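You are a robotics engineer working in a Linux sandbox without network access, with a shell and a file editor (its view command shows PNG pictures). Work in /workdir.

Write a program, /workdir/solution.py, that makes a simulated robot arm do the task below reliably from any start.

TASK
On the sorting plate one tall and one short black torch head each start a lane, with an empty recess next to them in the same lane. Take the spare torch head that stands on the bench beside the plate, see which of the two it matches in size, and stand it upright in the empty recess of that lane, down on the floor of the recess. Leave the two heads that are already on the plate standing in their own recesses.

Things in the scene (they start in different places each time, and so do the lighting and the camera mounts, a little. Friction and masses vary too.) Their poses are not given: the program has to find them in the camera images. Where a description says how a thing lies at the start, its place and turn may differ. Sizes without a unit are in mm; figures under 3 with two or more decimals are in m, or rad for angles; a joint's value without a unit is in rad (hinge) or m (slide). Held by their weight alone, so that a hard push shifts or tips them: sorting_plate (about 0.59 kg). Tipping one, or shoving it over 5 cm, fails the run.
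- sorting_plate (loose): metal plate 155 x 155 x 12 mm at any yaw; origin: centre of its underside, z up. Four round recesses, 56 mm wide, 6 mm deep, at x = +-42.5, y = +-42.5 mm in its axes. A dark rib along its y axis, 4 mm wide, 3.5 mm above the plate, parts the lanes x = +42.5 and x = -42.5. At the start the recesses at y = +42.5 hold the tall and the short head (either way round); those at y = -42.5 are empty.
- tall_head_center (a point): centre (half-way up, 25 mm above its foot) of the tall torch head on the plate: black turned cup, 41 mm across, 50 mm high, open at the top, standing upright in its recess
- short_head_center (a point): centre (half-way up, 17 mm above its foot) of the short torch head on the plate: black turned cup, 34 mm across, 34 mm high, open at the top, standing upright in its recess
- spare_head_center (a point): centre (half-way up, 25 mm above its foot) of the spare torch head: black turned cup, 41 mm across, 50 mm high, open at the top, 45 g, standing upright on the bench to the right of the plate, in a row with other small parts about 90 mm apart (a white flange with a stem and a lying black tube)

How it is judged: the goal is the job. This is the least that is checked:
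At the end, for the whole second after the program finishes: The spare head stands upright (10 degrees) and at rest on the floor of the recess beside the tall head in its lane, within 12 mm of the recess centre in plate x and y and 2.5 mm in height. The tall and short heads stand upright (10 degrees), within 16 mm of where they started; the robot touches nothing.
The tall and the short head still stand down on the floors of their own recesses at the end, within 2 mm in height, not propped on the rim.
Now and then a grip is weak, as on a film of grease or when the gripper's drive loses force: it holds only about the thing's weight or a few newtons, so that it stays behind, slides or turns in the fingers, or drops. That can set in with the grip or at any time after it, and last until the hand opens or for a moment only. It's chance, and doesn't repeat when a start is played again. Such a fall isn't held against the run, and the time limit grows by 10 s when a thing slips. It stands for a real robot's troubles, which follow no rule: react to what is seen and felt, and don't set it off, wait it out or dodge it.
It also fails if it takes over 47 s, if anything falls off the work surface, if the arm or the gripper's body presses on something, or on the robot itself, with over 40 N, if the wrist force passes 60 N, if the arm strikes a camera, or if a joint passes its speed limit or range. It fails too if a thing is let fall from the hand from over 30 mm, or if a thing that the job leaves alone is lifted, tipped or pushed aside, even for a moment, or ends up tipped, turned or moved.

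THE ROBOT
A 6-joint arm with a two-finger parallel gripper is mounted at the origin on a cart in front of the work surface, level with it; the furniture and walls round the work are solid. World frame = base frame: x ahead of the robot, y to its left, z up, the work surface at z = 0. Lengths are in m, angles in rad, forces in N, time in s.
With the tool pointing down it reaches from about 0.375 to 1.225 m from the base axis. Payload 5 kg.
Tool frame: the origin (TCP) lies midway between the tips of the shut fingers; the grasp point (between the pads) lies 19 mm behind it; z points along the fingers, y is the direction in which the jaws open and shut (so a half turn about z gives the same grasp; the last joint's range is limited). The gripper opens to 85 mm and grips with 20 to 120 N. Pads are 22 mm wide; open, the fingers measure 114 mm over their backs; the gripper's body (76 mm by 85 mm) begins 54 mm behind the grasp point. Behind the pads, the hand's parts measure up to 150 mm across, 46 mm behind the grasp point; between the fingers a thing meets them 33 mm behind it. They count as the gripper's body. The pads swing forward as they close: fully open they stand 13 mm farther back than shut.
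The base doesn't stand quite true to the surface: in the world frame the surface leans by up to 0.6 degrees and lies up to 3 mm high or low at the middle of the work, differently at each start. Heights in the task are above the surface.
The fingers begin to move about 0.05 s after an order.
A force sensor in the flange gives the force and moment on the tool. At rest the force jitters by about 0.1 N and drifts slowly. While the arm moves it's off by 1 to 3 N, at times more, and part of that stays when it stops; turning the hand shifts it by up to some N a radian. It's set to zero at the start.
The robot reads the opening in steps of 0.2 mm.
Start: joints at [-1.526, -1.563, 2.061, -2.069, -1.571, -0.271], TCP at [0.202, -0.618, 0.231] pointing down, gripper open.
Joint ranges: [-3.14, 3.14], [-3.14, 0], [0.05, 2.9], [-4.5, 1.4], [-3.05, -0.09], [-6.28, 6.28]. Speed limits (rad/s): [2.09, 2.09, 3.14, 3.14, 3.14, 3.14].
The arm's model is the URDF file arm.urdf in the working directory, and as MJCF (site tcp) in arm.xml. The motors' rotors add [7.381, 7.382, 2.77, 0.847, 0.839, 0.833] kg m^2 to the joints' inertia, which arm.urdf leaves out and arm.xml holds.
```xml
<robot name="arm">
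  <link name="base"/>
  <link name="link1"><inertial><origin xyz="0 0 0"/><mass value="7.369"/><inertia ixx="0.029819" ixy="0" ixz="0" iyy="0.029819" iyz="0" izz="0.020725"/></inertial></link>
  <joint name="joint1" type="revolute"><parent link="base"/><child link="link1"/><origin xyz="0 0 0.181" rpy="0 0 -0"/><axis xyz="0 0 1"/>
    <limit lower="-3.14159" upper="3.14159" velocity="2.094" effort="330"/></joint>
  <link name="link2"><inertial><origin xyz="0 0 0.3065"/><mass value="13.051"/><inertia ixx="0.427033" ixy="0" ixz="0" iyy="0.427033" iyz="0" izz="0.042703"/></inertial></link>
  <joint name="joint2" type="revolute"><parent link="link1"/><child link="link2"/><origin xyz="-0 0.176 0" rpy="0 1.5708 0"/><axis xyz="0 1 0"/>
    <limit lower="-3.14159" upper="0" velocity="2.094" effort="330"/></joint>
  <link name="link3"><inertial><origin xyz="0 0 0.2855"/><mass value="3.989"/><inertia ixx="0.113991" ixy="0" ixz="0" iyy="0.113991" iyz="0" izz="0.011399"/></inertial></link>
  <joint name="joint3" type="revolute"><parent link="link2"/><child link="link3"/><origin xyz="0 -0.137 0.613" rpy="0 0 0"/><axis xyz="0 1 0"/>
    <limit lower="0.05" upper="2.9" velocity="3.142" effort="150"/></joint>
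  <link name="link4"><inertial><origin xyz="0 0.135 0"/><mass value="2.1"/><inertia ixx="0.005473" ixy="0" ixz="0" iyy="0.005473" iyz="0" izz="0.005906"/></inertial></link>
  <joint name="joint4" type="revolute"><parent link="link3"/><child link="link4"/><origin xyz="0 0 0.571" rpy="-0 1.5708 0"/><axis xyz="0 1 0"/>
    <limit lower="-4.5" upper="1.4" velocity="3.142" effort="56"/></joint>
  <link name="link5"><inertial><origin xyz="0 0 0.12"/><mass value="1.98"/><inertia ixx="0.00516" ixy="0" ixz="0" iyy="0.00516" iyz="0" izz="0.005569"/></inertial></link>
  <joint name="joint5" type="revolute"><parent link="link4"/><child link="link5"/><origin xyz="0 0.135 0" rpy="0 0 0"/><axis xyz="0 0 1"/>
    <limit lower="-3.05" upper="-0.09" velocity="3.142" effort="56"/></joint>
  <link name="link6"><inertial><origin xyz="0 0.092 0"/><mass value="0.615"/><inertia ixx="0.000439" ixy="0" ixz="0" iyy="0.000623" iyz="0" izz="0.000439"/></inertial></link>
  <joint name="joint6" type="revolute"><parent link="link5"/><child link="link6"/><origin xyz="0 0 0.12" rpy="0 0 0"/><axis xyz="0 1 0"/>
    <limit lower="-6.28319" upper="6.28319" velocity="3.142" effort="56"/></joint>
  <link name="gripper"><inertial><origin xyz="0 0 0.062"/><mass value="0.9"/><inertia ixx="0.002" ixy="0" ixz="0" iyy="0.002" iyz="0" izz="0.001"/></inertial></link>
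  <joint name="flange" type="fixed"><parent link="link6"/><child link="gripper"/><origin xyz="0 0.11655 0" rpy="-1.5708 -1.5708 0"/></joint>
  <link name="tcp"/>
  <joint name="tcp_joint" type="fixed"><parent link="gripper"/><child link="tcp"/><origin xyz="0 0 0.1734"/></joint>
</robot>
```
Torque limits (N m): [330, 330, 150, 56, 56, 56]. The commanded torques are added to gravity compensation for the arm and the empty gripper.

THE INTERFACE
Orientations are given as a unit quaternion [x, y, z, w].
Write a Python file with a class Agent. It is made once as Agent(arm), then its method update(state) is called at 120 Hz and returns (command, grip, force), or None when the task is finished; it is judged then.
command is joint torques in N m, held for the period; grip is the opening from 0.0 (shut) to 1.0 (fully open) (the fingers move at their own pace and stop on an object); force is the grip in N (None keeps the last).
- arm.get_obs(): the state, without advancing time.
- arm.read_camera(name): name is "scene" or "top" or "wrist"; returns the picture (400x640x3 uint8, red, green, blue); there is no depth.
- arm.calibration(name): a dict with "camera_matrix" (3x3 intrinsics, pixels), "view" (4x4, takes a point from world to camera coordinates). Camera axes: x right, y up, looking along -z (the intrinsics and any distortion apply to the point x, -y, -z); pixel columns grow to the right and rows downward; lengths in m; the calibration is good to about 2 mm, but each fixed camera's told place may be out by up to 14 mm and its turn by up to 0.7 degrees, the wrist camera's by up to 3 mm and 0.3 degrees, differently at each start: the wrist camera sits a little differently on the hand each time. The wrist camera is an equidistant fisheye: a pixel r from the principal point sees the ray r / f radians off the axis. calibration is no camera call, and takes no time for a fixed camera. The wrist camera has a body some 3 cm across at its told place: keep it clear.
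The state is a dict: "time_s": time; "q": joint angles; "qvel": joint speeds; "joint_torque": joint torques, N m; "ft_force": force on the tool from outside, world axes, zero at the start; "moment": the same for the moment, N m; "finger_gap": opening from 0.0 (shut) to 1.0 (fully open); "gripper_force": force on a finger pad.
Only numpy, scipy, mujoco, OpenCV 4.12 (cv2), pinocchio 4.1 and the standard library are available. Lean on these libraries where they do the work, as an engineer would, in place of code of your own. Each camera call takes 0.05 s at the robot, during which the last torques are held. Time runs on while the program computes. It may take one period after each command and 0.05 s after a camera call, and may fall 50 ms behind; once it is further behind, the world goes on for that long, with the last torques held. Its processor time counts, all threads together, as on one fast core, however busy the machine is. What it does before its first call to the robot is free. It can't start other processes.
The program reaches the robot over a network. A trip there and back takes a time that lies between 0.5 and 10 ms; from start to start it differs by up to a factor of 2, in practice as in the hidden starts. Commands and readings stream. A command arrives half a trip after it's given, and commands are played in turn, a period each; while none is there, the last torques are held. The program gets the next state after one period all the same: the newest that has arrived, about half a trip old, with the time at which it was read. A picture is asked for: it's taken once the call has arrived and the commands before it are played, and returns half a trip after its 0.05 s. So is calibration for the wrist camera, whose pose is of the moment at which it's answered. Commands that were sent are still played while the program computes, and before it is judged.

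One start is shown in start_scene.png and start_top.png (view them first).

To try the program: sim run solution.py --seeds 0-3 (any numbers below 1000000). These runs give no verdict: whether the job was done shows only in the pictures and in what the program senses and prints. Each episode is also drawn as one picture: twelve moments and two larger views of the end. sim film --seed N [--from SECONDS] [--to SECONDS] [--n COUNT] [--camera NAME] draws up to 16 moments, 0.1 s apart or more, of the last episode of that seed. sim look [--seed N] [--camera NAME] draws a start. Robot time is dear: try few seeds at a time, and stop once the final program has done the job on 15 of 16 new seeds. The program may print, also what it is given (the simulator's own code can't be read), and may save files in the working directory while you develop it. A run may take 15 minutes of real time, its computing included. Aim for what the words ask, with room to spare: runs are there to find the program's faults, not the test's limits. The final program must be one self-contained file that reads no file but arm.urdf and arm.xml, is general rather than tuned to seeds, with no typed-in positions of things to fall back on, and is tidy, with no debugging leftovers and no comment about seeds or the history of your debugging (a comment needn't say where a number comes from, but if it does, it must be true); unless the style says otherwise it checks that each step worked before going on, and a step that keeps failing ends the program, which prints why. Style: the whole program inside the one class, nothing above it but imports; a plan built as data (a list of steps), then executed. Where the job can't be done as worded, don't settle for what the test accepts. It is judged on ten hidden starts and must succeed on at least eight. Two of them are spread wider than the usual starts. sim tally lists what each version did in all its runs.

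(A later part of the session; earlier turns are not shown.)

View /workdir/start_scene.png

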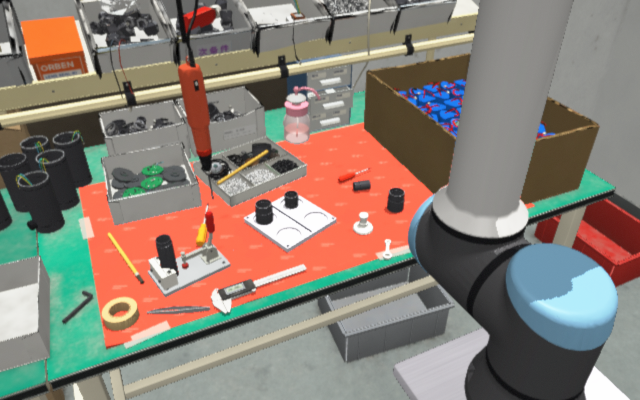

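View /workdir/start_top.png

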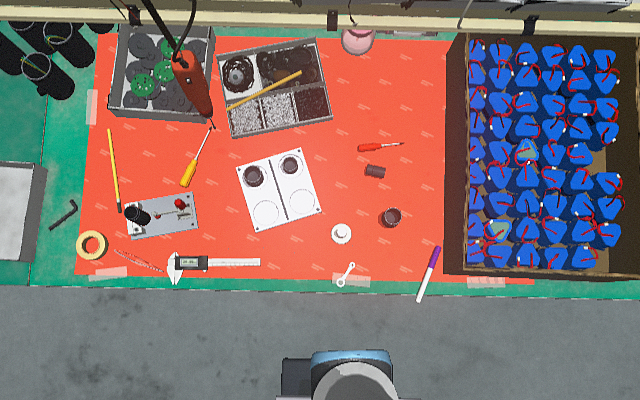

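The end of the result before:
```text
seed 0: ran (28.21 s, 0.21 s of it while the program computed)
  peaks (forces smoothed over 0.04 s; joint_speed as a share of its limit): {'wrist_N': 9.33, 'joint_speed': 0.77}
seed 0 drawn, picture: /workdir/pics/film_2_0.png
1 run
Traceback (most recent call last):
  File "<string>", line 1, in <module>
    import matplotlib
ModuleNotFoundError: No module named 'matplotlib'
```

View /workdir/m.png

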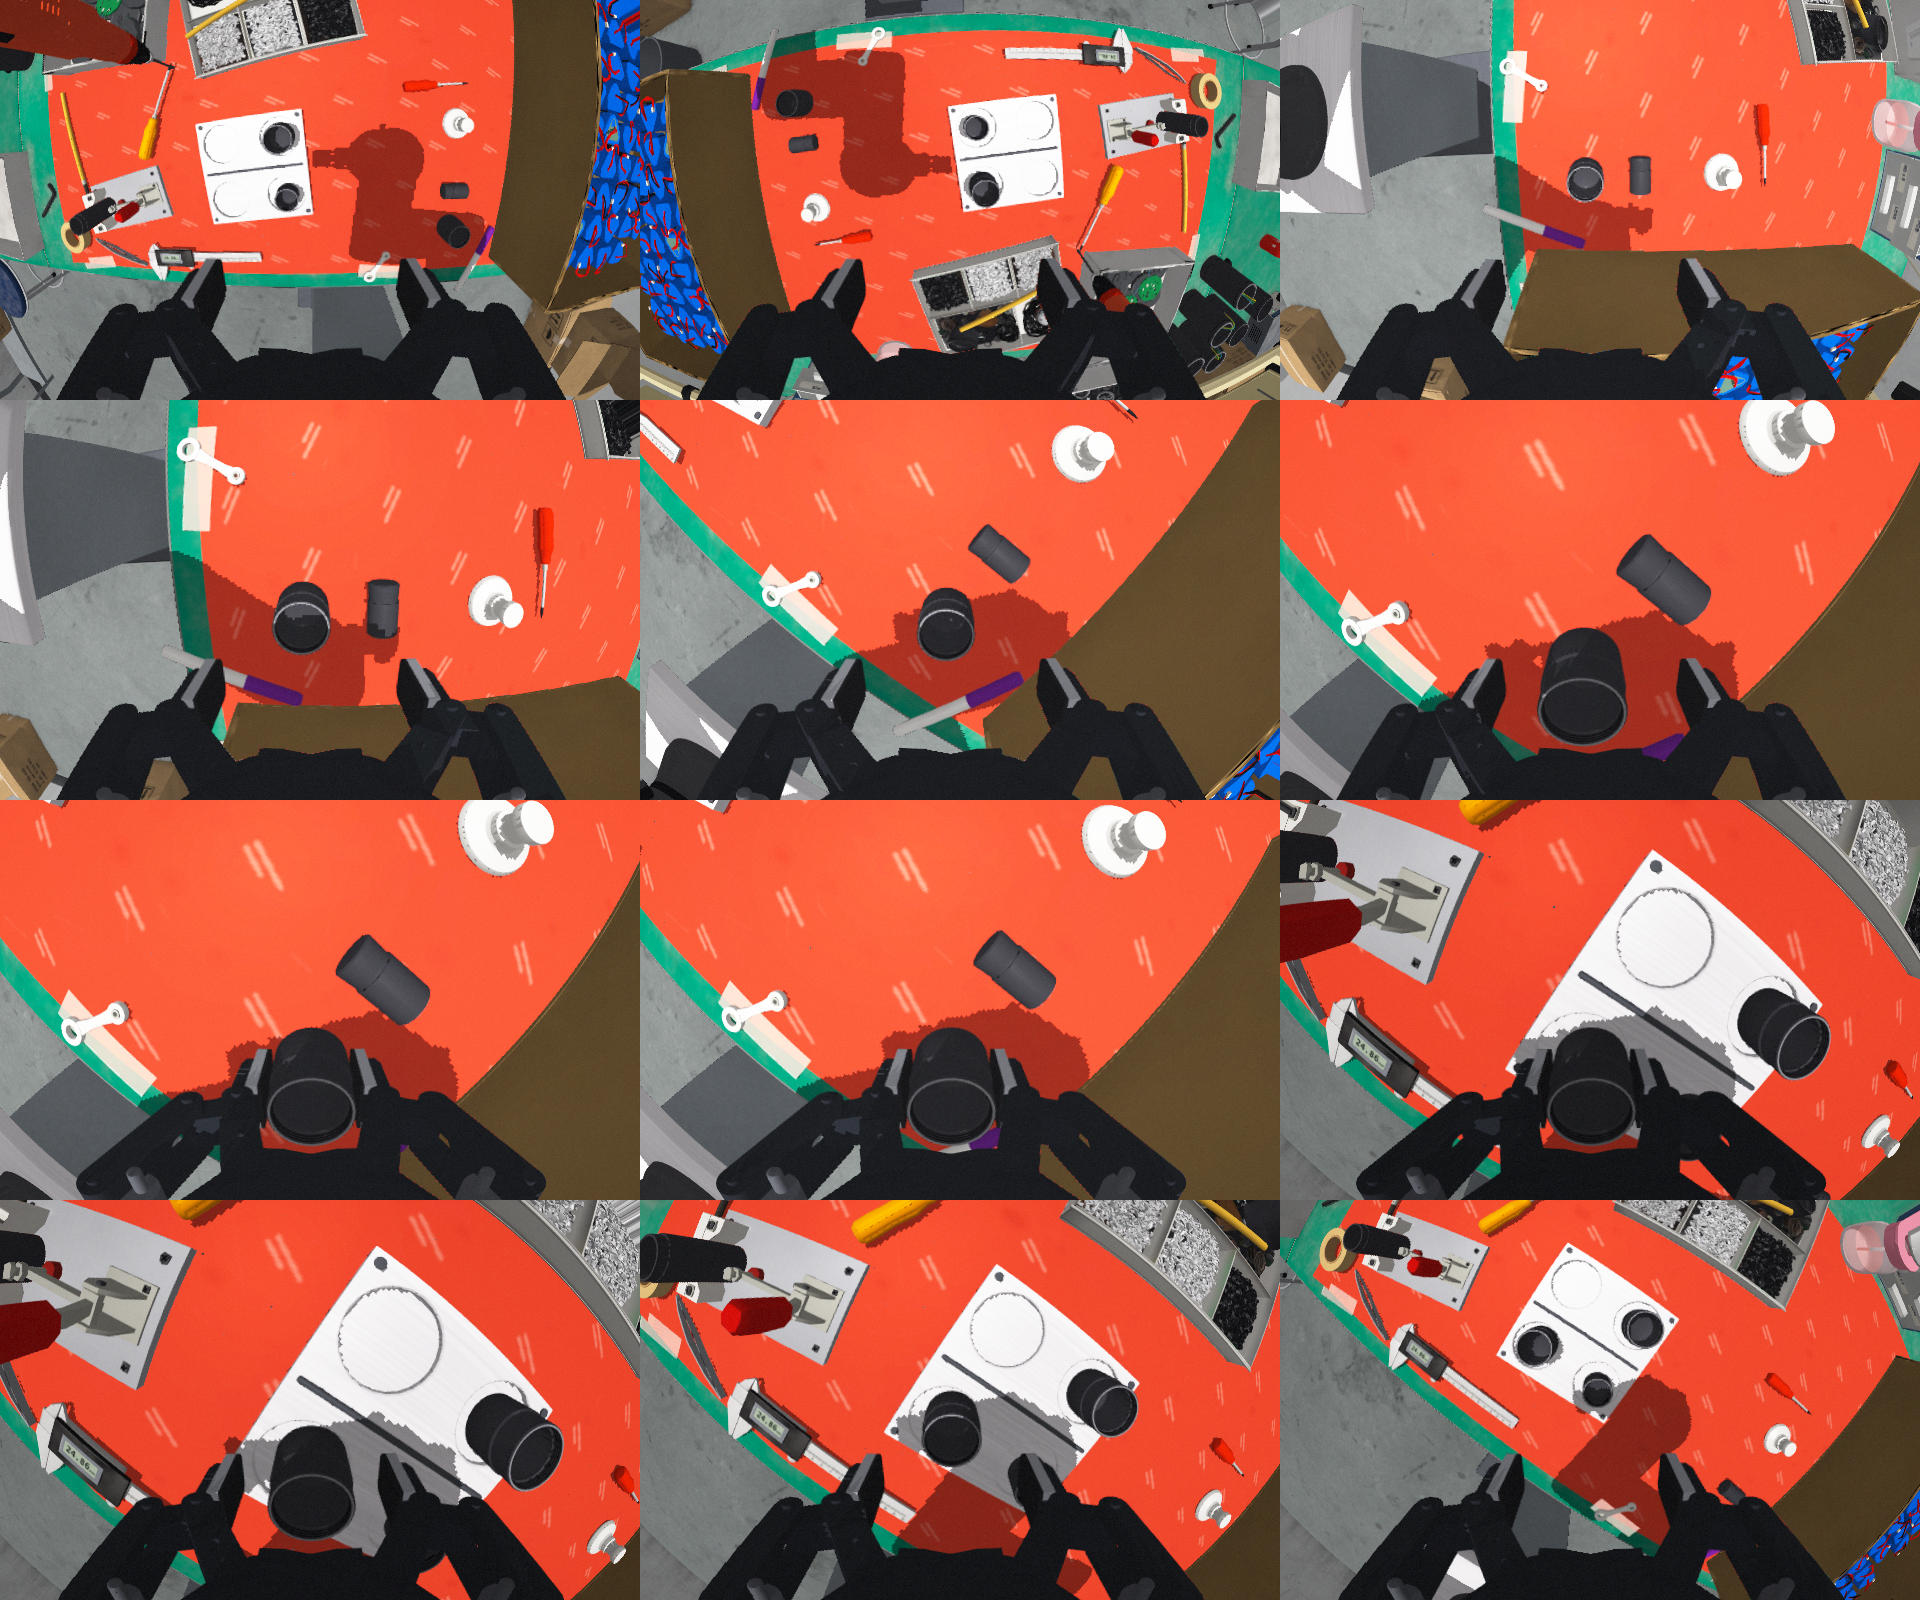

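```bash
cd /workdir; cat > dev/a.py <<'E'
import pickle,numpy as np,mujoco,cv2
np.set_printoptions(precision=2,suppress=True,linewidth=200)
L,P=pickle.load(open('p1.pkl','rb'))
m=mujoco.MjModel.from_xml_path('arm.xml');D=mujoco.MjData(m)
def fk(q):
    D.qpos[:]=q;mujoco.mj_kinematics(m,D);T=np.eye(4);T[:3,:3]=D.site_xmat[0].reshape(3,3);T[:3,3]=D.site_xpos[0];return T
for st,q,v,a,t in L[::24]:
    print('%.2f'%st['time_s'],(fk(q)[2,3]*1e3).round(1),(fk(st['q'])-fk(q))[:3,3]*1e3,st['ft_force'],'%.1f %.1f'%(st['finger_gap']*85,st['gripper_force']),t)
print(np.unique(np.round(np.diff([l[0]['time_s'] for l in L]),4),return_counts=True))
np.set_printoptions(precision=4)
for p in P[:3]:print(np.linalg.inv(fk(p[2]['q']))@np.linalg.inv(p[1]['view']))
cv2.imwrite('m.png',np.hstack([cv2.resize(x[...,::-1],None,fx=4,fy=4,interpolation=cv2.INTER_CUBIC) for x in (P[7][0][200:380,230:390],P[8][0][140:320,420:580],P[5][0][200:380,230:390])]))
print(P[7][0][220:240,310],P[8][0][220:240,310],P[0][0][170,195:210])
E
python3 dev/a.py
```

View /workdir/m.png

View /workdir/pics/film_2_0.png

```text
0.00 230.5 [0. 0. 0.] [0. 0. 0.] 85.0 0.0 [-0.52  0.61  0.64  0.09  0.07  0.  ]
0.28 234.7 [-0.01 -0.05 -0.  ] [-1.09 -2.63 -1.29] 85.0 0.0 [ 11.32 -15.09  -0.13   0.83   0.1   -0.47]
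0.48 254.6 [-0.05 -0.06  0.03] [-0.8  -0.72 -0.81] 85.0 0.0 [ 8.7  -6.66 -1.01  0.73  0.09 -0.08]
0.68 283.6 [-0.01 -0.09  0.04] [-2.63  1.4   0.17] 85.0 0.0 [-2.64  7.26  0.5  -0.14 -0.05  0.21]
0.88 304.9 [-0.    0.01 -0.01] [-1.34  0.41  0.15] 85.0 0.0 [-12.13  11.61   1.5   -0.69  -0.13   0.19]
1.08 310.0 [-0.03  0.06 -0.05] [-1.17  0.15 -0.37] 85.0 0.0 [-2.37  1.84  0.84  0.08 -0.06  0.03]
1.28 310.0 [ 0.05  0.08 -0.03] [-2.25 -1.15  0.24] 85.0 0.0 [ 7.56 -7.85  1.93  0.19  0.02 -0.19]
1.48 310.0 [ 0.01 -0.03  0.03] [-2.27 -1.35  0.04] 85.0 0.0 [ 15.27 -11.5    2.95   0.47   0.21  -0.2 ]
1.68 310.0 [-0.07 -0.06  0.03] [-3.31 -1.65 -0.49] 85.0 0.0 [20.92 -9.01  1.87  0.4   0.15  0.44]
1.88 310.0 [-0.1  -0.13  0.01] [-2.62 -1.75 -0.77] 85.0 0.0 [22.83  4.82 -0.96 -0.09  0.09  1.02]
2.08 310.0 [-0.11 -0.15  0.01] [-3.96 -0.91 -0.37] 85.0 0.0 [13.12 17.35 -3.79 -0.63 -0.05  0.92]
2.28 310.0 [-0.15 -0.07 -0.05] [-2.39  1.56  0.44] 85.0 0.0 [-3.8  15.39 -2.74 -0.37  0.01 -0.19]
2.48 310.0 [-0.09 -0.02 -0.01] [-4.84 -1.2  -1.14] 85.0 0.0 [-13.68   4.03  -0.18   0.19  -0.21  -0.68]
2.68 310.0 [-0.05  0.19 -0.01] [-4.72 -1.23 -1.14] 85.0 0.0 [-14.45  -6.12   1.62   0.3   -0.24  -0.38]
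2.88 310.0 [-0.01  0.25  0.01] [-4.29 -1.7  -0.2 ] 85.0 0.0 [-12.33  -8.41   1.96   0.09  -0.17  -0.17]
3.08 310.0 [ 0.05  0.19 -0.05] [-4.18 -1.83 -0.83] 85.0 0.0 [-1.94 -1.5   0.58  0.04 -0.   -0.  ]
3.28 310.0 [0.06 0.13 0.02] [-4.67 -2.4  -0.57] 85.0 0.0 [-0.22 -0.19 -0.33 -0.04  0.05 -0.03]
3.48 310.0 [ 0.    0.04 -0.03] [-4.82 -2.11 -0.47] 85.0 0.0 [ 0.39  0.68 -0.05 -0.04  0.02 -0.03]
3.73 310.0 [0.03 0.04 0.04] [-5.07 -2.12 -0.95] 85.0 0.0 [ 0.49  0.21  0.41  0.   -0.03 -1.33]
3.93 310.0 [0.04 0.02 0.07] [-6.21 -2.07 -0.78] 85.0 0.0 [-0.14  0.35  0.34  0.07  0.01 -2.66]
4.13 310.0 [-0.02  0.02  0.02] [-5.41 -5.05 -0.33] 85.0 0.0 [-0.21  0.26 -0.07 -0.04  0.03 -3.2 ]
4.33 310.0 [-0.   -0.   -0.03] [-6.54 -4.77 -0.43] 85.0 0.0 [ 0.09  1.29  0.68  0.04  0.11 -2.99]
4.53 310.0 [ 0.01 -0.01 -0.01] [-4.94 -5.73 -0.91] 85.0 0.0 [ 0.16 -1.65 -0.64  0.06 -0.05 -2.59]
4.73 310.0 [-0.   -0.02 -0.03] [-3.48 -8.66  0.25] 85.0 0.0 [-0.27 -0.74  0.21  0.    0.01 -1.62]
4.93 310.0 [-0.01 -0.02 -0.04] [-1.38 -8.05 -0.46] 85.0 0.0 [ 1.11 -0.27 -0.1   0.01 -0.04 -0.44]
5.13 310.0 [ 0.01  0.01 -0.  ] [-1.08 -9.44 -1.35] 85.0 0.0 [-0.84  0.45  0.21  0.06 -0.04  0.69]
5.33 310.0 [0.   0.01 0.01] [ 1.18 -8.07 -0.99] 85.0 0.0 [-0.37 -0.41 -0.05 -0.05 -0.03  1.62]
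5.53 310.0 [ 0.01 -0.01  0.  ] [ 2.6  -7.9  -0.26] 85.0 0.0 [-0.19 -1.8  -0.29 -0.02 -0.03  2.15]
5.73 310.0 [ 0.02 -0.02  0.02] [ 3.4  -7.58  0.58] 85.0 0.0 [-0.29  1.68  0.27 -0.06  0.    1.88]
5.93 310.0 [-0.02  0.   -0.04] [ 3.22 -6.55 -0.47] 85.0 0.0 [-0.08 -0.45  0.17 -0.01  0.01  0.53]
6.13 310.0 [ 0.02 -0.01  0.01] [ 3.04 -6.9  -0.58] 85.0 0.0 [-0.5   1.42  0.69  0.15  0.08 -0.04]
6.33 310.0 [0.   0.01 0.02] [ 3.01 -6.55 -0.78] 85.0 0.0 [-0.2  -0.12 -0.07 -0.02 -0.05 -0.11]
6.59 309.8 [0. 0. 0.] [ 2.92 -6.41 -0.46] 85.0 0.0 [-3.42 -1.79  0.51 -0.12  0.07  0.83]
6.79 306.8 [ 0.06 -0.02  0.01] [ 2.62 -6.66  0.1 ] 85.0 0.0 [-5.02 -3.7   2.16 -0.09  0.01  1.47]
6.99 299.0 [0.03 0.04 0.02] [ 3.   -6.96 -0.06] 85.0 0.0 [-6.81 -1.77  1.85 -0.14 -0.04  1.56]
7.19 286.5 [-0.01  0.07 -0.03] [ 1.84 -6.85  0.78] 85.0 0.0 [-5.75 -0.48  1.4  -0.1  -0.    1.26]
7.39 270.6 [0.02 0.07 0.04] [ 0.27 -7.58  1.59] 85.0 0.0 [-3.33  1.51  0.97 -0.13  0.01  0.71]
7.59 253.9 [0.03 0.04 0.04] [-0.7  -8.69 -0.8 ] 85.0 0.0 [-0.59  2.83 -0.31 -0.01  0.03  0.04]
7.79 238.9 [-0.    0.04 -0.04] [-1.81 -8.44  0.17] 85.0 0.0 [ 3.33  1.01 -1.07  0.03  0.06 -0.58]
7.99 227.8 [-0.01 -0.05  0.01] [-4.02 -9.55 -0.71] 85.0 0.0 [ 5.76 -0.09 -0.71  0.19  0.09 -0.92]
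8.19 221.7 [-0.04 -0.04 -0.04] [-3.32 -8.34 -0.1 ] 85.0 0.0 [ 5.19 -0.45 -1.62 -0.01  0.08 -0.9 ]
8.39 220.0 [-0.05 -0.06 -0.04] [-3.7  -8.55  0.27] 85.0 0.0 [ 1.26  0.86 -0.61  0.03  0.04 -0.28]
8.59 220.0 [-0.03 -0.02 -0.01] [-3.41 -8.36  0.32] 85.0 0.0 [ 0.48  0.42  0.24  0.06 -0.05  0.06]
8.79 220.0 [ 0.01  0.   -0.03] [-3.41 -8.29  0.11] 85.0 0.0 [-0.37 -0.31  0.35  0.06  0.    0.04]
9.04 218.4 [ 0.04 -0.04  0.12] [-3.82 -8.83  1.17] 85.0 0.0 [-1.19  9.65  4.79 -0.81 -0.01 -0.  ]
9.24 197.7 [-0.06  0.04 -0.02] [-3.31 -8.12  0.61] 85.0 0.0 [-1.04 11.23  3.58 -1.25  0.06 -0.07]
9.44 156.2 [-0.11  0.06 -0.01] [-3.82 -7.69  1.13] 85.0 0.0 [-0.35  4.96 -0.05 -0.4   0.03  0.05]
9.64 117.0 [-0.02 -0.    0.02] [-2.23 -9.85 -0.29] 85.0 0.0 [  0.49 -10.13  -3.75   0.79   0.05  -0.01]
9.84 100.6 [ 0.03 -0.02  0.02] [-3.01 -8.36  0.03] 85.0 0.0 [ 1.67 -8.58 -2.07  0.82  0.02 -0.07]
10.04 100.0 [ 0.04 -0.02 -0.06] [-3.46 -8.71  0.84] 85.0 0.0 [-0.04 -1.22  0.39  0.08 -0.    0.08]
10.24 100.0 [-0.   -0.02 -0.05] [-3.12 -8.61  0.92] 85.0 0.0 [-0.16  0.64 -0.08 -0.06 -0.1   0.09]
10.50 100.0 [-0.01 -0.08  0.01] [-3.26 -8.34  0.8 ] 85.0 0.0 [ 0.02 -0.87 -0.25 -0.02 -0.04  3.4 ]
10.70 100.0 [ 0.01  0.08 -0.  ] [-3.11 -8.27  1.21] 85.0 0.0 [-0.04  0.39  0.48  0.08  0.    4.17]
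10.90 100.0 [ 0.01  0.02 -0.  ] [-3.88 -7.5  -0.52] 85.0 0.0 [ 0.49  1.    0.51 -0.02 -0.1   0.82]
11.10 100.0 [0.01 0.03 0.03] [-5.67 -7.04 -0.55] 85.0 0.0 [ 1.35 -0.95  0.41 -0.04  0.03 -3.01]
11.30 100.0 [-0.03  0.01 -0.04] [-6.53 -5.7  -0.17] 85.0 0.0 [-0.28 -0.56 -0.43  0.03  0.03 -3.05]
11.50 100.0 [ 0.   -0.01 -0.  ] [-6.29 -5.1  -0.58] 85.0 0.0 [ 0.77 -0.94 -0.37 -0.1  -0.   -0.  ]
11.70 100.0 [ 0.01 -0.03  0.02] [-6.19 -5.18 -0.41] 85.0 0.0 [ 0.59 -0.2  -0.26  0.1   0.08  0.04]
11.95 99.8 [ 0.08 -0.08  0.1 ] [-5.25 -5.36 -0.54] 85.0 0.0 [-0.52  3.26  0.54 -0.27  0.01  0.02]
12.15 95.5 [-0.06  0.07 -0.04] [-4.82 -5.46  0.06] 85.0 0.0 [-0.62  5.04  1.25 -0.5   0.01 -0.01]
12.35 83.1 [-0.02  0.01  0.02] [-5.62 -4.6   0.6 ] 85.0 0.0 [ 0.58  3.92  0.91 -0.38  0.02 -0.06]
12.55 64.1 [-0.03  0.01  0.01] [-5.71 -4.52  0.76] 85.0 0.0 [-0.88  2.16 -0.09 -0.31 -0.05 -0.03]
12.75 43.5 [-0.03  0.01  0.01] [-6.39 -5.11  0.91] 85.0 0.0 [ 0.09  0.67 -0.36  0.05 -0.04  0.1 ]
12.95 26.8 [-0.02  0.02 -0.01] [-5.7  -6.12  0.03] 85.0 0.0 [-0.12 -3.85 -1.47  0.28 -0.08 -0.01]
13.15 17.8 [ 0.03 -0.04 -0.  ] [-5.2  -5.41 -0.25] 85.0 0.0 [ 0.21 -4.71 -0.93  0.33 -0.01 -0.02]
13.35 16.0 [-0.   -0.01 -0.03] [-6.07 -5.84  0.05] 85.0 0.0 [-1.06 -0.89 -0.18  0.02 -0.05 -0.02]
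13.55 16.0 [ 0.01 -0.   -0.05] [-6.15 -5.57  0.05] 85.0 0.0 [-0.43  0.16  0.19  0.04  0.09  0.02]
13.75 16.0 [0.01 0.   0.01] [-6.3  -5.72 -0.03] 85.0 0.0 [ 0.16  0.24  0.23  0.04 -0.11  0.03]
14.01 16.0 [0.01 0.01 0.  ] [-6.47 -5.3   0.19] 67.2 0.0 [ 0.23 -0.41  0.24  0.05 -0.07  0.1 ]
14.21 16.0 [ 0.23 -0.1   0.22] [-7.8  -3.66 13.28] 39.2 39.1 [-2.05  8.13  3.75  0.68 -0.05 -0.09]
14.41 16.0 [ 0.37 -0.2   0.3 ] [-7.57 -4.46  5.8 ] 39.0 40.9 [-0.41  1.47  1.58  0.28 -0.05 -0.06]
14.61 16.0 [ 0.36 -0.2   0.3 ] [-6.77 -5.1   5.93] 39.0 40.9 [0.7  2.78 2.53 0.56 0.1  0.04]
14.86 16.0 [ 0.36 -0.21  0.26] [-6.98 -4.69  7.56] 39.0 41.1 [-0.55  2.12  3.52  0.86 -0.08 -0.03]
15.06 18.3 [-0.83  0.51 -0.72] [-6.23 -5.15 -0.87] 39.0 40.2 [ 0.96 -5.05 -1.2   0.05  0.07  0.02]
15.26 25.4 [-0.4   0.22 -0.36] [-5.93 -5.55 -1.52] 39.0 40.2 [ 0.08 -2.31 -0.23  0.1  -0.01  0.02]
15.46 34.0 [-0.08  0.07 -0.09] [-5.73 -4.9  -0.92] 39.0 40.2 [-0.46  3.46  0.54 -0.11  0.08  0.01]
15.66 39.3 [-0.03 -0.01 -0.02] [-4.37 -5.41 -1.72] 39.0 40.2 [-0.11  2.32  1.12 -0.36  0.09  0.01]
15.86 40.0 [-0.02  0.03  0.01] [-5.06 -4.85 -1.49] 39.0 40.2 [ 0.28 -1.48 -0.34 -0.07 -0.03  0.02]
16.06 40.0 [-0.04  0.01 -0.04] [-4.95 -4.71 -1.65] 39.0 40.2 [ 0.17 -0.84  0.11  0.01  0.03  0.03]
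16.32 40.0 [0.29 0.   0.2 ] [-5.54 -4.68 -1.49] 39.0 40.2 [-0.39 -4.13 -0.39 -0.01 -0.04  0.04]
16.52 44.3 [-0.07 -0.01 -0.05] [-5.49 -4.85 -1.74] 39.0 40.2 [ 0.28 -7.3  -1.89  0.56  0.01 -0.04]
16.72 58.8 [ 0.01  0.02 -0.04] [-5.91 -4.32 -1.95] 39.0 40.2 [ 0.12 -3.11 -0.2   0.3  -0.08 -0.02]
16.92 76.9 [-0.01  0.02 -0.04] [-5.34 -5.49 -1.45] 39.0 40.2 [-0.94  4.38  0.47 -0.33 -0.05 -0.11]
17.12 88.2 [-0.01 -0.    0.  ] [-5.57 -4.96 -0.13] 39.0 40.2 [-0.17  4.81  1.38 -0.53  0.06 -0.02]
17.32 90.0 [-0.01  0.01 -0.02] [-5.51 -5.47 -1.24] 39.0 40.2 [-0.06 -1.22 -0.23 -0.    0.09 -0.04]
17.52 90.0 [-0.    0.01  0.06] [-6.09 -5.64 -1.36] 39.0 40.2 [-0.89  0.27 -0.4  -0.05 -0.03 -0.02]
17.72 90.0 [-0.01 -0.04  0.01] [-6.17 -5.38 -1.72] 39.0 40.2 [-0.27  1.   -0.13 -0.04 -0.04 -0.03]
17.92 90.0 [ 0.01  0.   -0.  ] [-5.51 -5.65 -1.21] 39.0 40.2 [ 7.32 -2.09  0.21 -0.11 -0.    0.63]
18.12 90.0 [-0.02 -0.09  0.01] [-5.47 -6.08 -1.44] 39.0 40.2 [11.58 -1.17  0.61 -0.07  0.13  0.97]
18.32 90.0 [-0.04 -0.09 -0.01] [-5.92 -6.52 -0.76] 39.0 40.2 [11.11  2.45 -0.45 -0.06  0.06  1.14]
18.52 90.0 [-0.03 -0.12  0.01] [-6.55 -6.19 -1.01] 39.0 40.2 [ 7.74  3.41 -0.98  0.02  0.06  0.86]
18.72 90.0 [-0.04 -0.09 -0.01] [-5.84 -5.54 -0.64] 39.0 40.2 [ 2.7   3.33 -2.37 -0.17 -0.09  0.31]
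18.92 90.0 [-0.05 -0.02 -0.01] [-4.87 -4.76 -0.49] 39.0 40.2 [-3.    0.2  -1.32 -0.14 -0.03 -0.18]
19.12 90.0 [-0.02  0.05 -0.03] [-6.42 -4.98  0.16] 39.0 40.2 [-5.32 -0.53  0.54  0.08 -0.01 -0.67]
19.32 90.0 [0.01 0.09 0.04] [-6.25 -5.53 -1.13] 39.0 40.2 [-6.4  -3.12  1.46 -0.   -0.1  -0.66]
19.52 90.0 [-0.02  0.11 -0.02] [-5.08 -4.77 -0.12] 39.0 40.2 [-4.9  -3.44  0.79 -0.14 -0.08 -0.47]
19.72 90.0 [0.02 0.05 0.01] [-5.57 -5.12 -0.08] 39.0 40.2 [ 0.59 -0.54 -1.   -0.13 -0.01 -0.06]
19.92 90.0 [-0.05  0.05 -0.04] [-5.31 -5.21 -0.31] 39.0 40.2 [ 0.15 -1.03 -0.53 -0.1  -0.01  0.01]
20.12 90.0 [0.01 0.03 0.02] [-5.65 -4.79 -0.3 ] 39.0 40.2 [ 0.4  -0.55 -0.06  0.03  0.03  0.03]
20.32 88.2 [-0.01  0.   -0.02] [-5.27 -5.2   0.01] 39.0 40.2 [ 0.35  5.42  1.32 -0.54 -0.    0.01]
20.52 76.9 [ 0.01 -0.01  0.03] [-6.28 -5.39 -0.03] 39.0 40.2 [-0.42  4.48  0.65 -0.41 -0.04  0.05]
20.72 58.8 [-0.02  0.04  0.04] [-5.36 -5.28 -1.09] 39.0 40.2 [-1.02 -1.39 -0.79 -0.   -0.02  0.02]
20.92 44.3 [ 0.   -0.02 -0.  ] [-6.27 -5.47 -1.99] 39.0 40.2 [ 0.88 -7.23 -1.86  0.27 -0.06 -0.  ]
21.12 40.0 [ 0.05 -0.02  0.01] [-5.83 -5.23 -0.8 ] 39.0 40.2 [ 1.2  -1.81 -0.27  0.11  0.05 -0.07]
21.32 40.0 [0.02 0.   0.  ] [-5.88 -5.   -0.66] 39.0 40.2 [-0.75  0.85 -0.34 -0.09 -0.01 -0.03]
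21.52 40.0 [-0.01  0.02 -0.04] [-5.67 -4.95 -0.25] 39.0 40.2 [-0.15 -1.31 -0.44 -0.04 -0.    0.06]
21.77 39.6 [-0.01 -0.01  0.03] [-5.31 -4.55 -0.22] 39.0 40.2 [-0.5   2.08  0.28 -0.09 -0.03 -0.06]
21.97 37.0 [0.   0.04 0.03] [-6.12 -4.67 -0.37] 39.0 40.2 [-0.81  1.63 -0.43 -0.31 -0.02 -0.06]
22.17 32.7 [-0.02  0.02  0.03] [-5.75 -5.25 -0.69] 39.0 40.2 [-0.65  0.06 -0.54 -0.1   0.05  0.05]
22.37 29.1 [ 0.02 -0.01  0.01] [-5.67 -4.4  -0.64] 39.0 40.2 [-0.05 -1.34 -0.88 -0.06  0.06  0.01]
22.57 28.0 [-0.01  0.   -0.01] [-5.44 -5.14 -0.57] 39.0 40.2 [ 0.08 -0.38 -0.63  0.01 -0.03 -0.  ]
22.77 28.0 [-0.02  0.04 -0.02] [-5.59 -5.09 -0.63] 39.0 40.2 [ 0.25 -1.14 -0.48 -0.18  0.03 -0.02]
22.97 28.0 [-0.03 -0.   -0.03] [-5.5  -5.21 -0.7 ] 39.0 40.2 [ 0.03 -0.88 -0.41  0.01 -0.01 -0.06]
23.17 28.0 [ 0.1  -0.03  0.06] [-5.28 -5.01  0.02] 53.3 0.0 [-0.01  0.69  0.11 -0.04  0.02 -0.05]
23.37 28.0 [ 0.08 -0.    0.08] [-5.52 -4.94  0.04] 68.0 0.0 [ 0.24 -1.33 -0.43  0.02 -0.01 -0.1 ]
23.57 28.0 [0.01 0.02 0.04] [-5.41 -5.04 -0.04] 68.0 0.0 [0.03 1.4  0.45 0.13 0.06 0.02]
23.77 28.0 [ 0.05 -0.    0.02] [-5.66 -5.23 -0.08] 68.0 0.0 [-0.13 -0.56  0.18 -0.07  0.03 -0.01]
24.02 29.9 [ 0.04 -0.03 -0.04] [-5.6  -5.18 -1.72] 68.0 0.0 [ 0.95 -8.43 -1.64  0.76  0.06 -0.02]
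24.22 44.9 [ 0.01 -0.01 -0.05] [-5.03 -4.9  -0.46] 68.0 0.0 [ 0.08 -6.36 -1.37  0.67  0.07 -0.02]
24.42 70.7 [ 0.03  0.02 -0.02] [-5.9  -5.53  0.19] 68.0 0.0 [ 0.55  0.5  -0.17 -0.    0.04 -0.  ]
24.62 92.5 [ 0. -0.  0.] [-5.18 -4.86  0.23] 68.0 0.0 [-1.2   7.96  2.57 -0.44 -0.    0.07]
24.82 99.9 [-0.   -0.05  0.01] [-6.2  -4.94 -0.53] 68.0 0.0 [-0.63  4.03  1.46 -0.21 -0.01  0.02]
25.02 100.0 [-0.05 -0.01  0.  ] [-6.13 -4.99 -0.49] 68.0 0.0 [ 0.13  0.62 -0.22 -0.06  0.15 -0.05]
25.22 100.0 [ 0.   -0.   -0.01] [-5.92 -5.09 -0.58] 68.0 0.0 [-0.3   0.8  -0.08  0.02 -0.05 -0.01]
25.48 103.0 [-0.01 -0.   -0.03] [-5.84 -4.52 -1.87] 68.0 0.0 [ -5.63 -12.82  -2.79   1.22  -0.11  -0.64]
25.68 128.9 [0.12 0.02 0.05] [-6.27 -4.35 -1.06] 68.0 0.0 [ -5.32 -10.63  -3.27   1.06  -0.06  -0.59]
25.88 175.1 [0.09 0.04 0.01] [-5.96 -5.76 -0.15] 68.0 0.0 [-0.45  4.66  0.07  0.01 -0.02 -0.1 ]
26.07 215.4 [-0.05  0.02 -0.04] [-5.49 -6.13  0.77] 68.0 0.0 [ 5.21 10.34  3.56 -1.    0.04  0.59]
26.27 229.8 [-0.09 -0.04 -0.05] [-6.17 -5.5  -0.61] 68.0 0.0 [ 3.62  5.24  2.28 -0.49  0.02  0.29]
26.48 230.0 [-0.07 -0.07  0.04] [-6.21 -5.62 -1.08] 68.0 0.0 [-0.05  1.33  0.47 -0.02 -0.01  0.03]
26.68 230.0 [-0.03 -0.02  0.05] [-6.03 -5.4  -1.01] 68.0 0.0 [-0.45 -0.49  0.31 -0.02  0.04 -0.03]
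(array([0.01, 0.01, 0.06, 0.06, 0.07, 0.07, 0.09]), array([2076, 1038,    3,    3,    3,    2,    1]))
[[-0.0005  0.9539  0.3001  0.0757]
 [ 1.      0.0005  0.0001  0.0019]
 [-0.0001  0.3001 -0.9539 -0.1434]
 [ 0.      0.      0.      1.    ]]
[[-0.0005  0.9539  0.3001  0.0757]
 [ 1.      0.0005  0.0001  0.0019]
 [-0.0001  0.3001 -0.9539 -0.1434]
 [ 0.      0.      0.      1.    ]]
[[-0.0005  0.9539  0.3001  0.0757]
 [ 1.      0.0005  0.0001  0.0019]
 [-0.0001  0.3001 -0.9539 -0.1434]
 [ 0.      0.      0.      1.    ]]
[[169  49  30]
 [168  47  32]
 [167  48  34]
 [167  49  30]
 [171  47  33]
 [167  45  30]
 [169  48  29]
 [113  44  40]
 [ 39  38  41]
 [ 40  39  43]
 [ 34  34  38]
 [ 39  39  44]
 [ 44  40  41]
 [ 41  38  41]
 [ 41  37  43]
 [ 38  35  42]
 [ 36  35  39]
 [ 41  40  42]
 [ 37  39  38]
 [ 37  36  40]] [[242 240 241]
 [177 175 176]
 [132 130 132]
 [133 129 131]
 [133 131 134]
 [133 129 132]
 [130 128 129]
 [ 82  82  85]
 [ 27  25  28]
 [ 28  26  29]
 [ 31  30  34]
 [ 31  29  31]
 [ 30  26  30]
 [ 31  28  32]
 [ 25  22  24]
 [ 31  30  34]
 [ 34  32  35]
 [ 34  30  33]
 [ 31  31  32]
 [ 27  24  30]] [[251  87  55]
 [251  90  58]
 [251  85  51]
 [251  82  53]
 [251  85  56]
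 [251  90  57]
 [251  85  53]
 [252 114  89]
 [253 243 244]
 [253 253 253]
 [253 253 253]
 [253 252 253]
 [253 253 253]
 [253 252 253]
 [253 253 253]]
```

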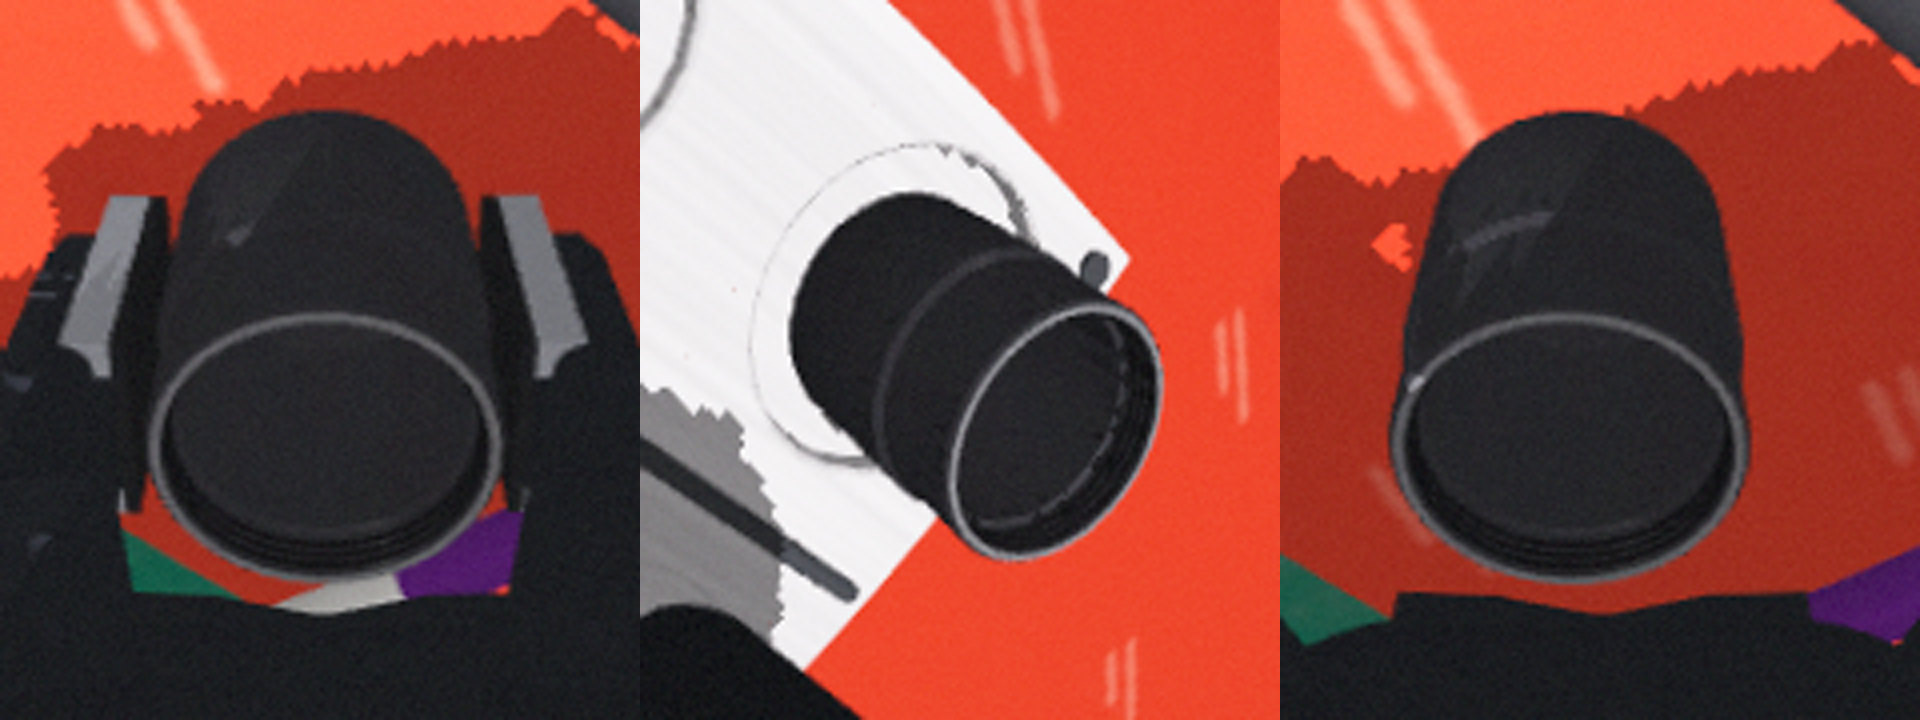

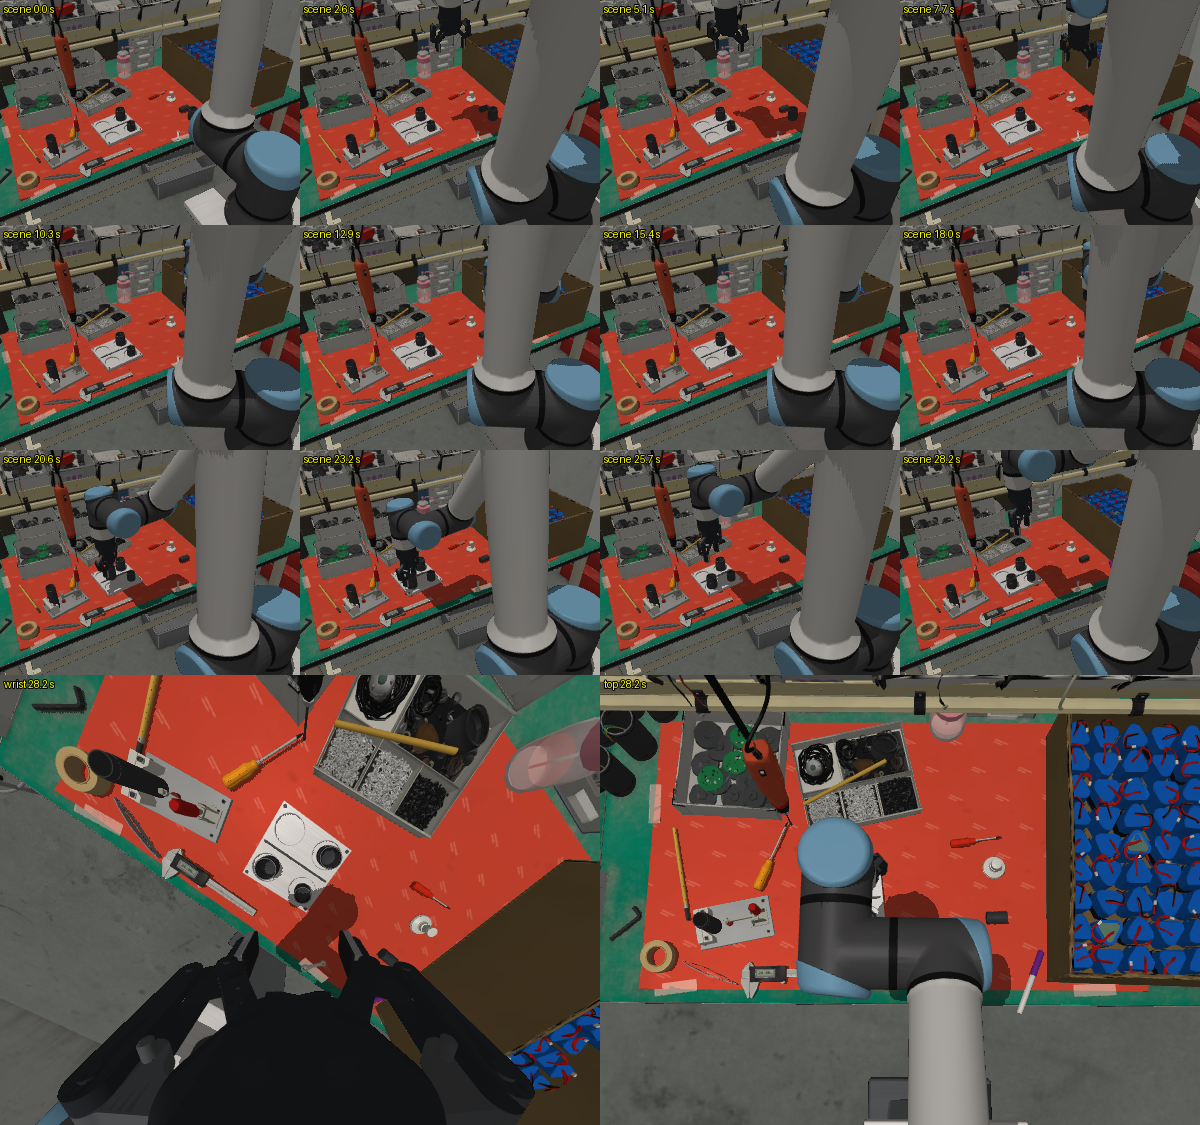

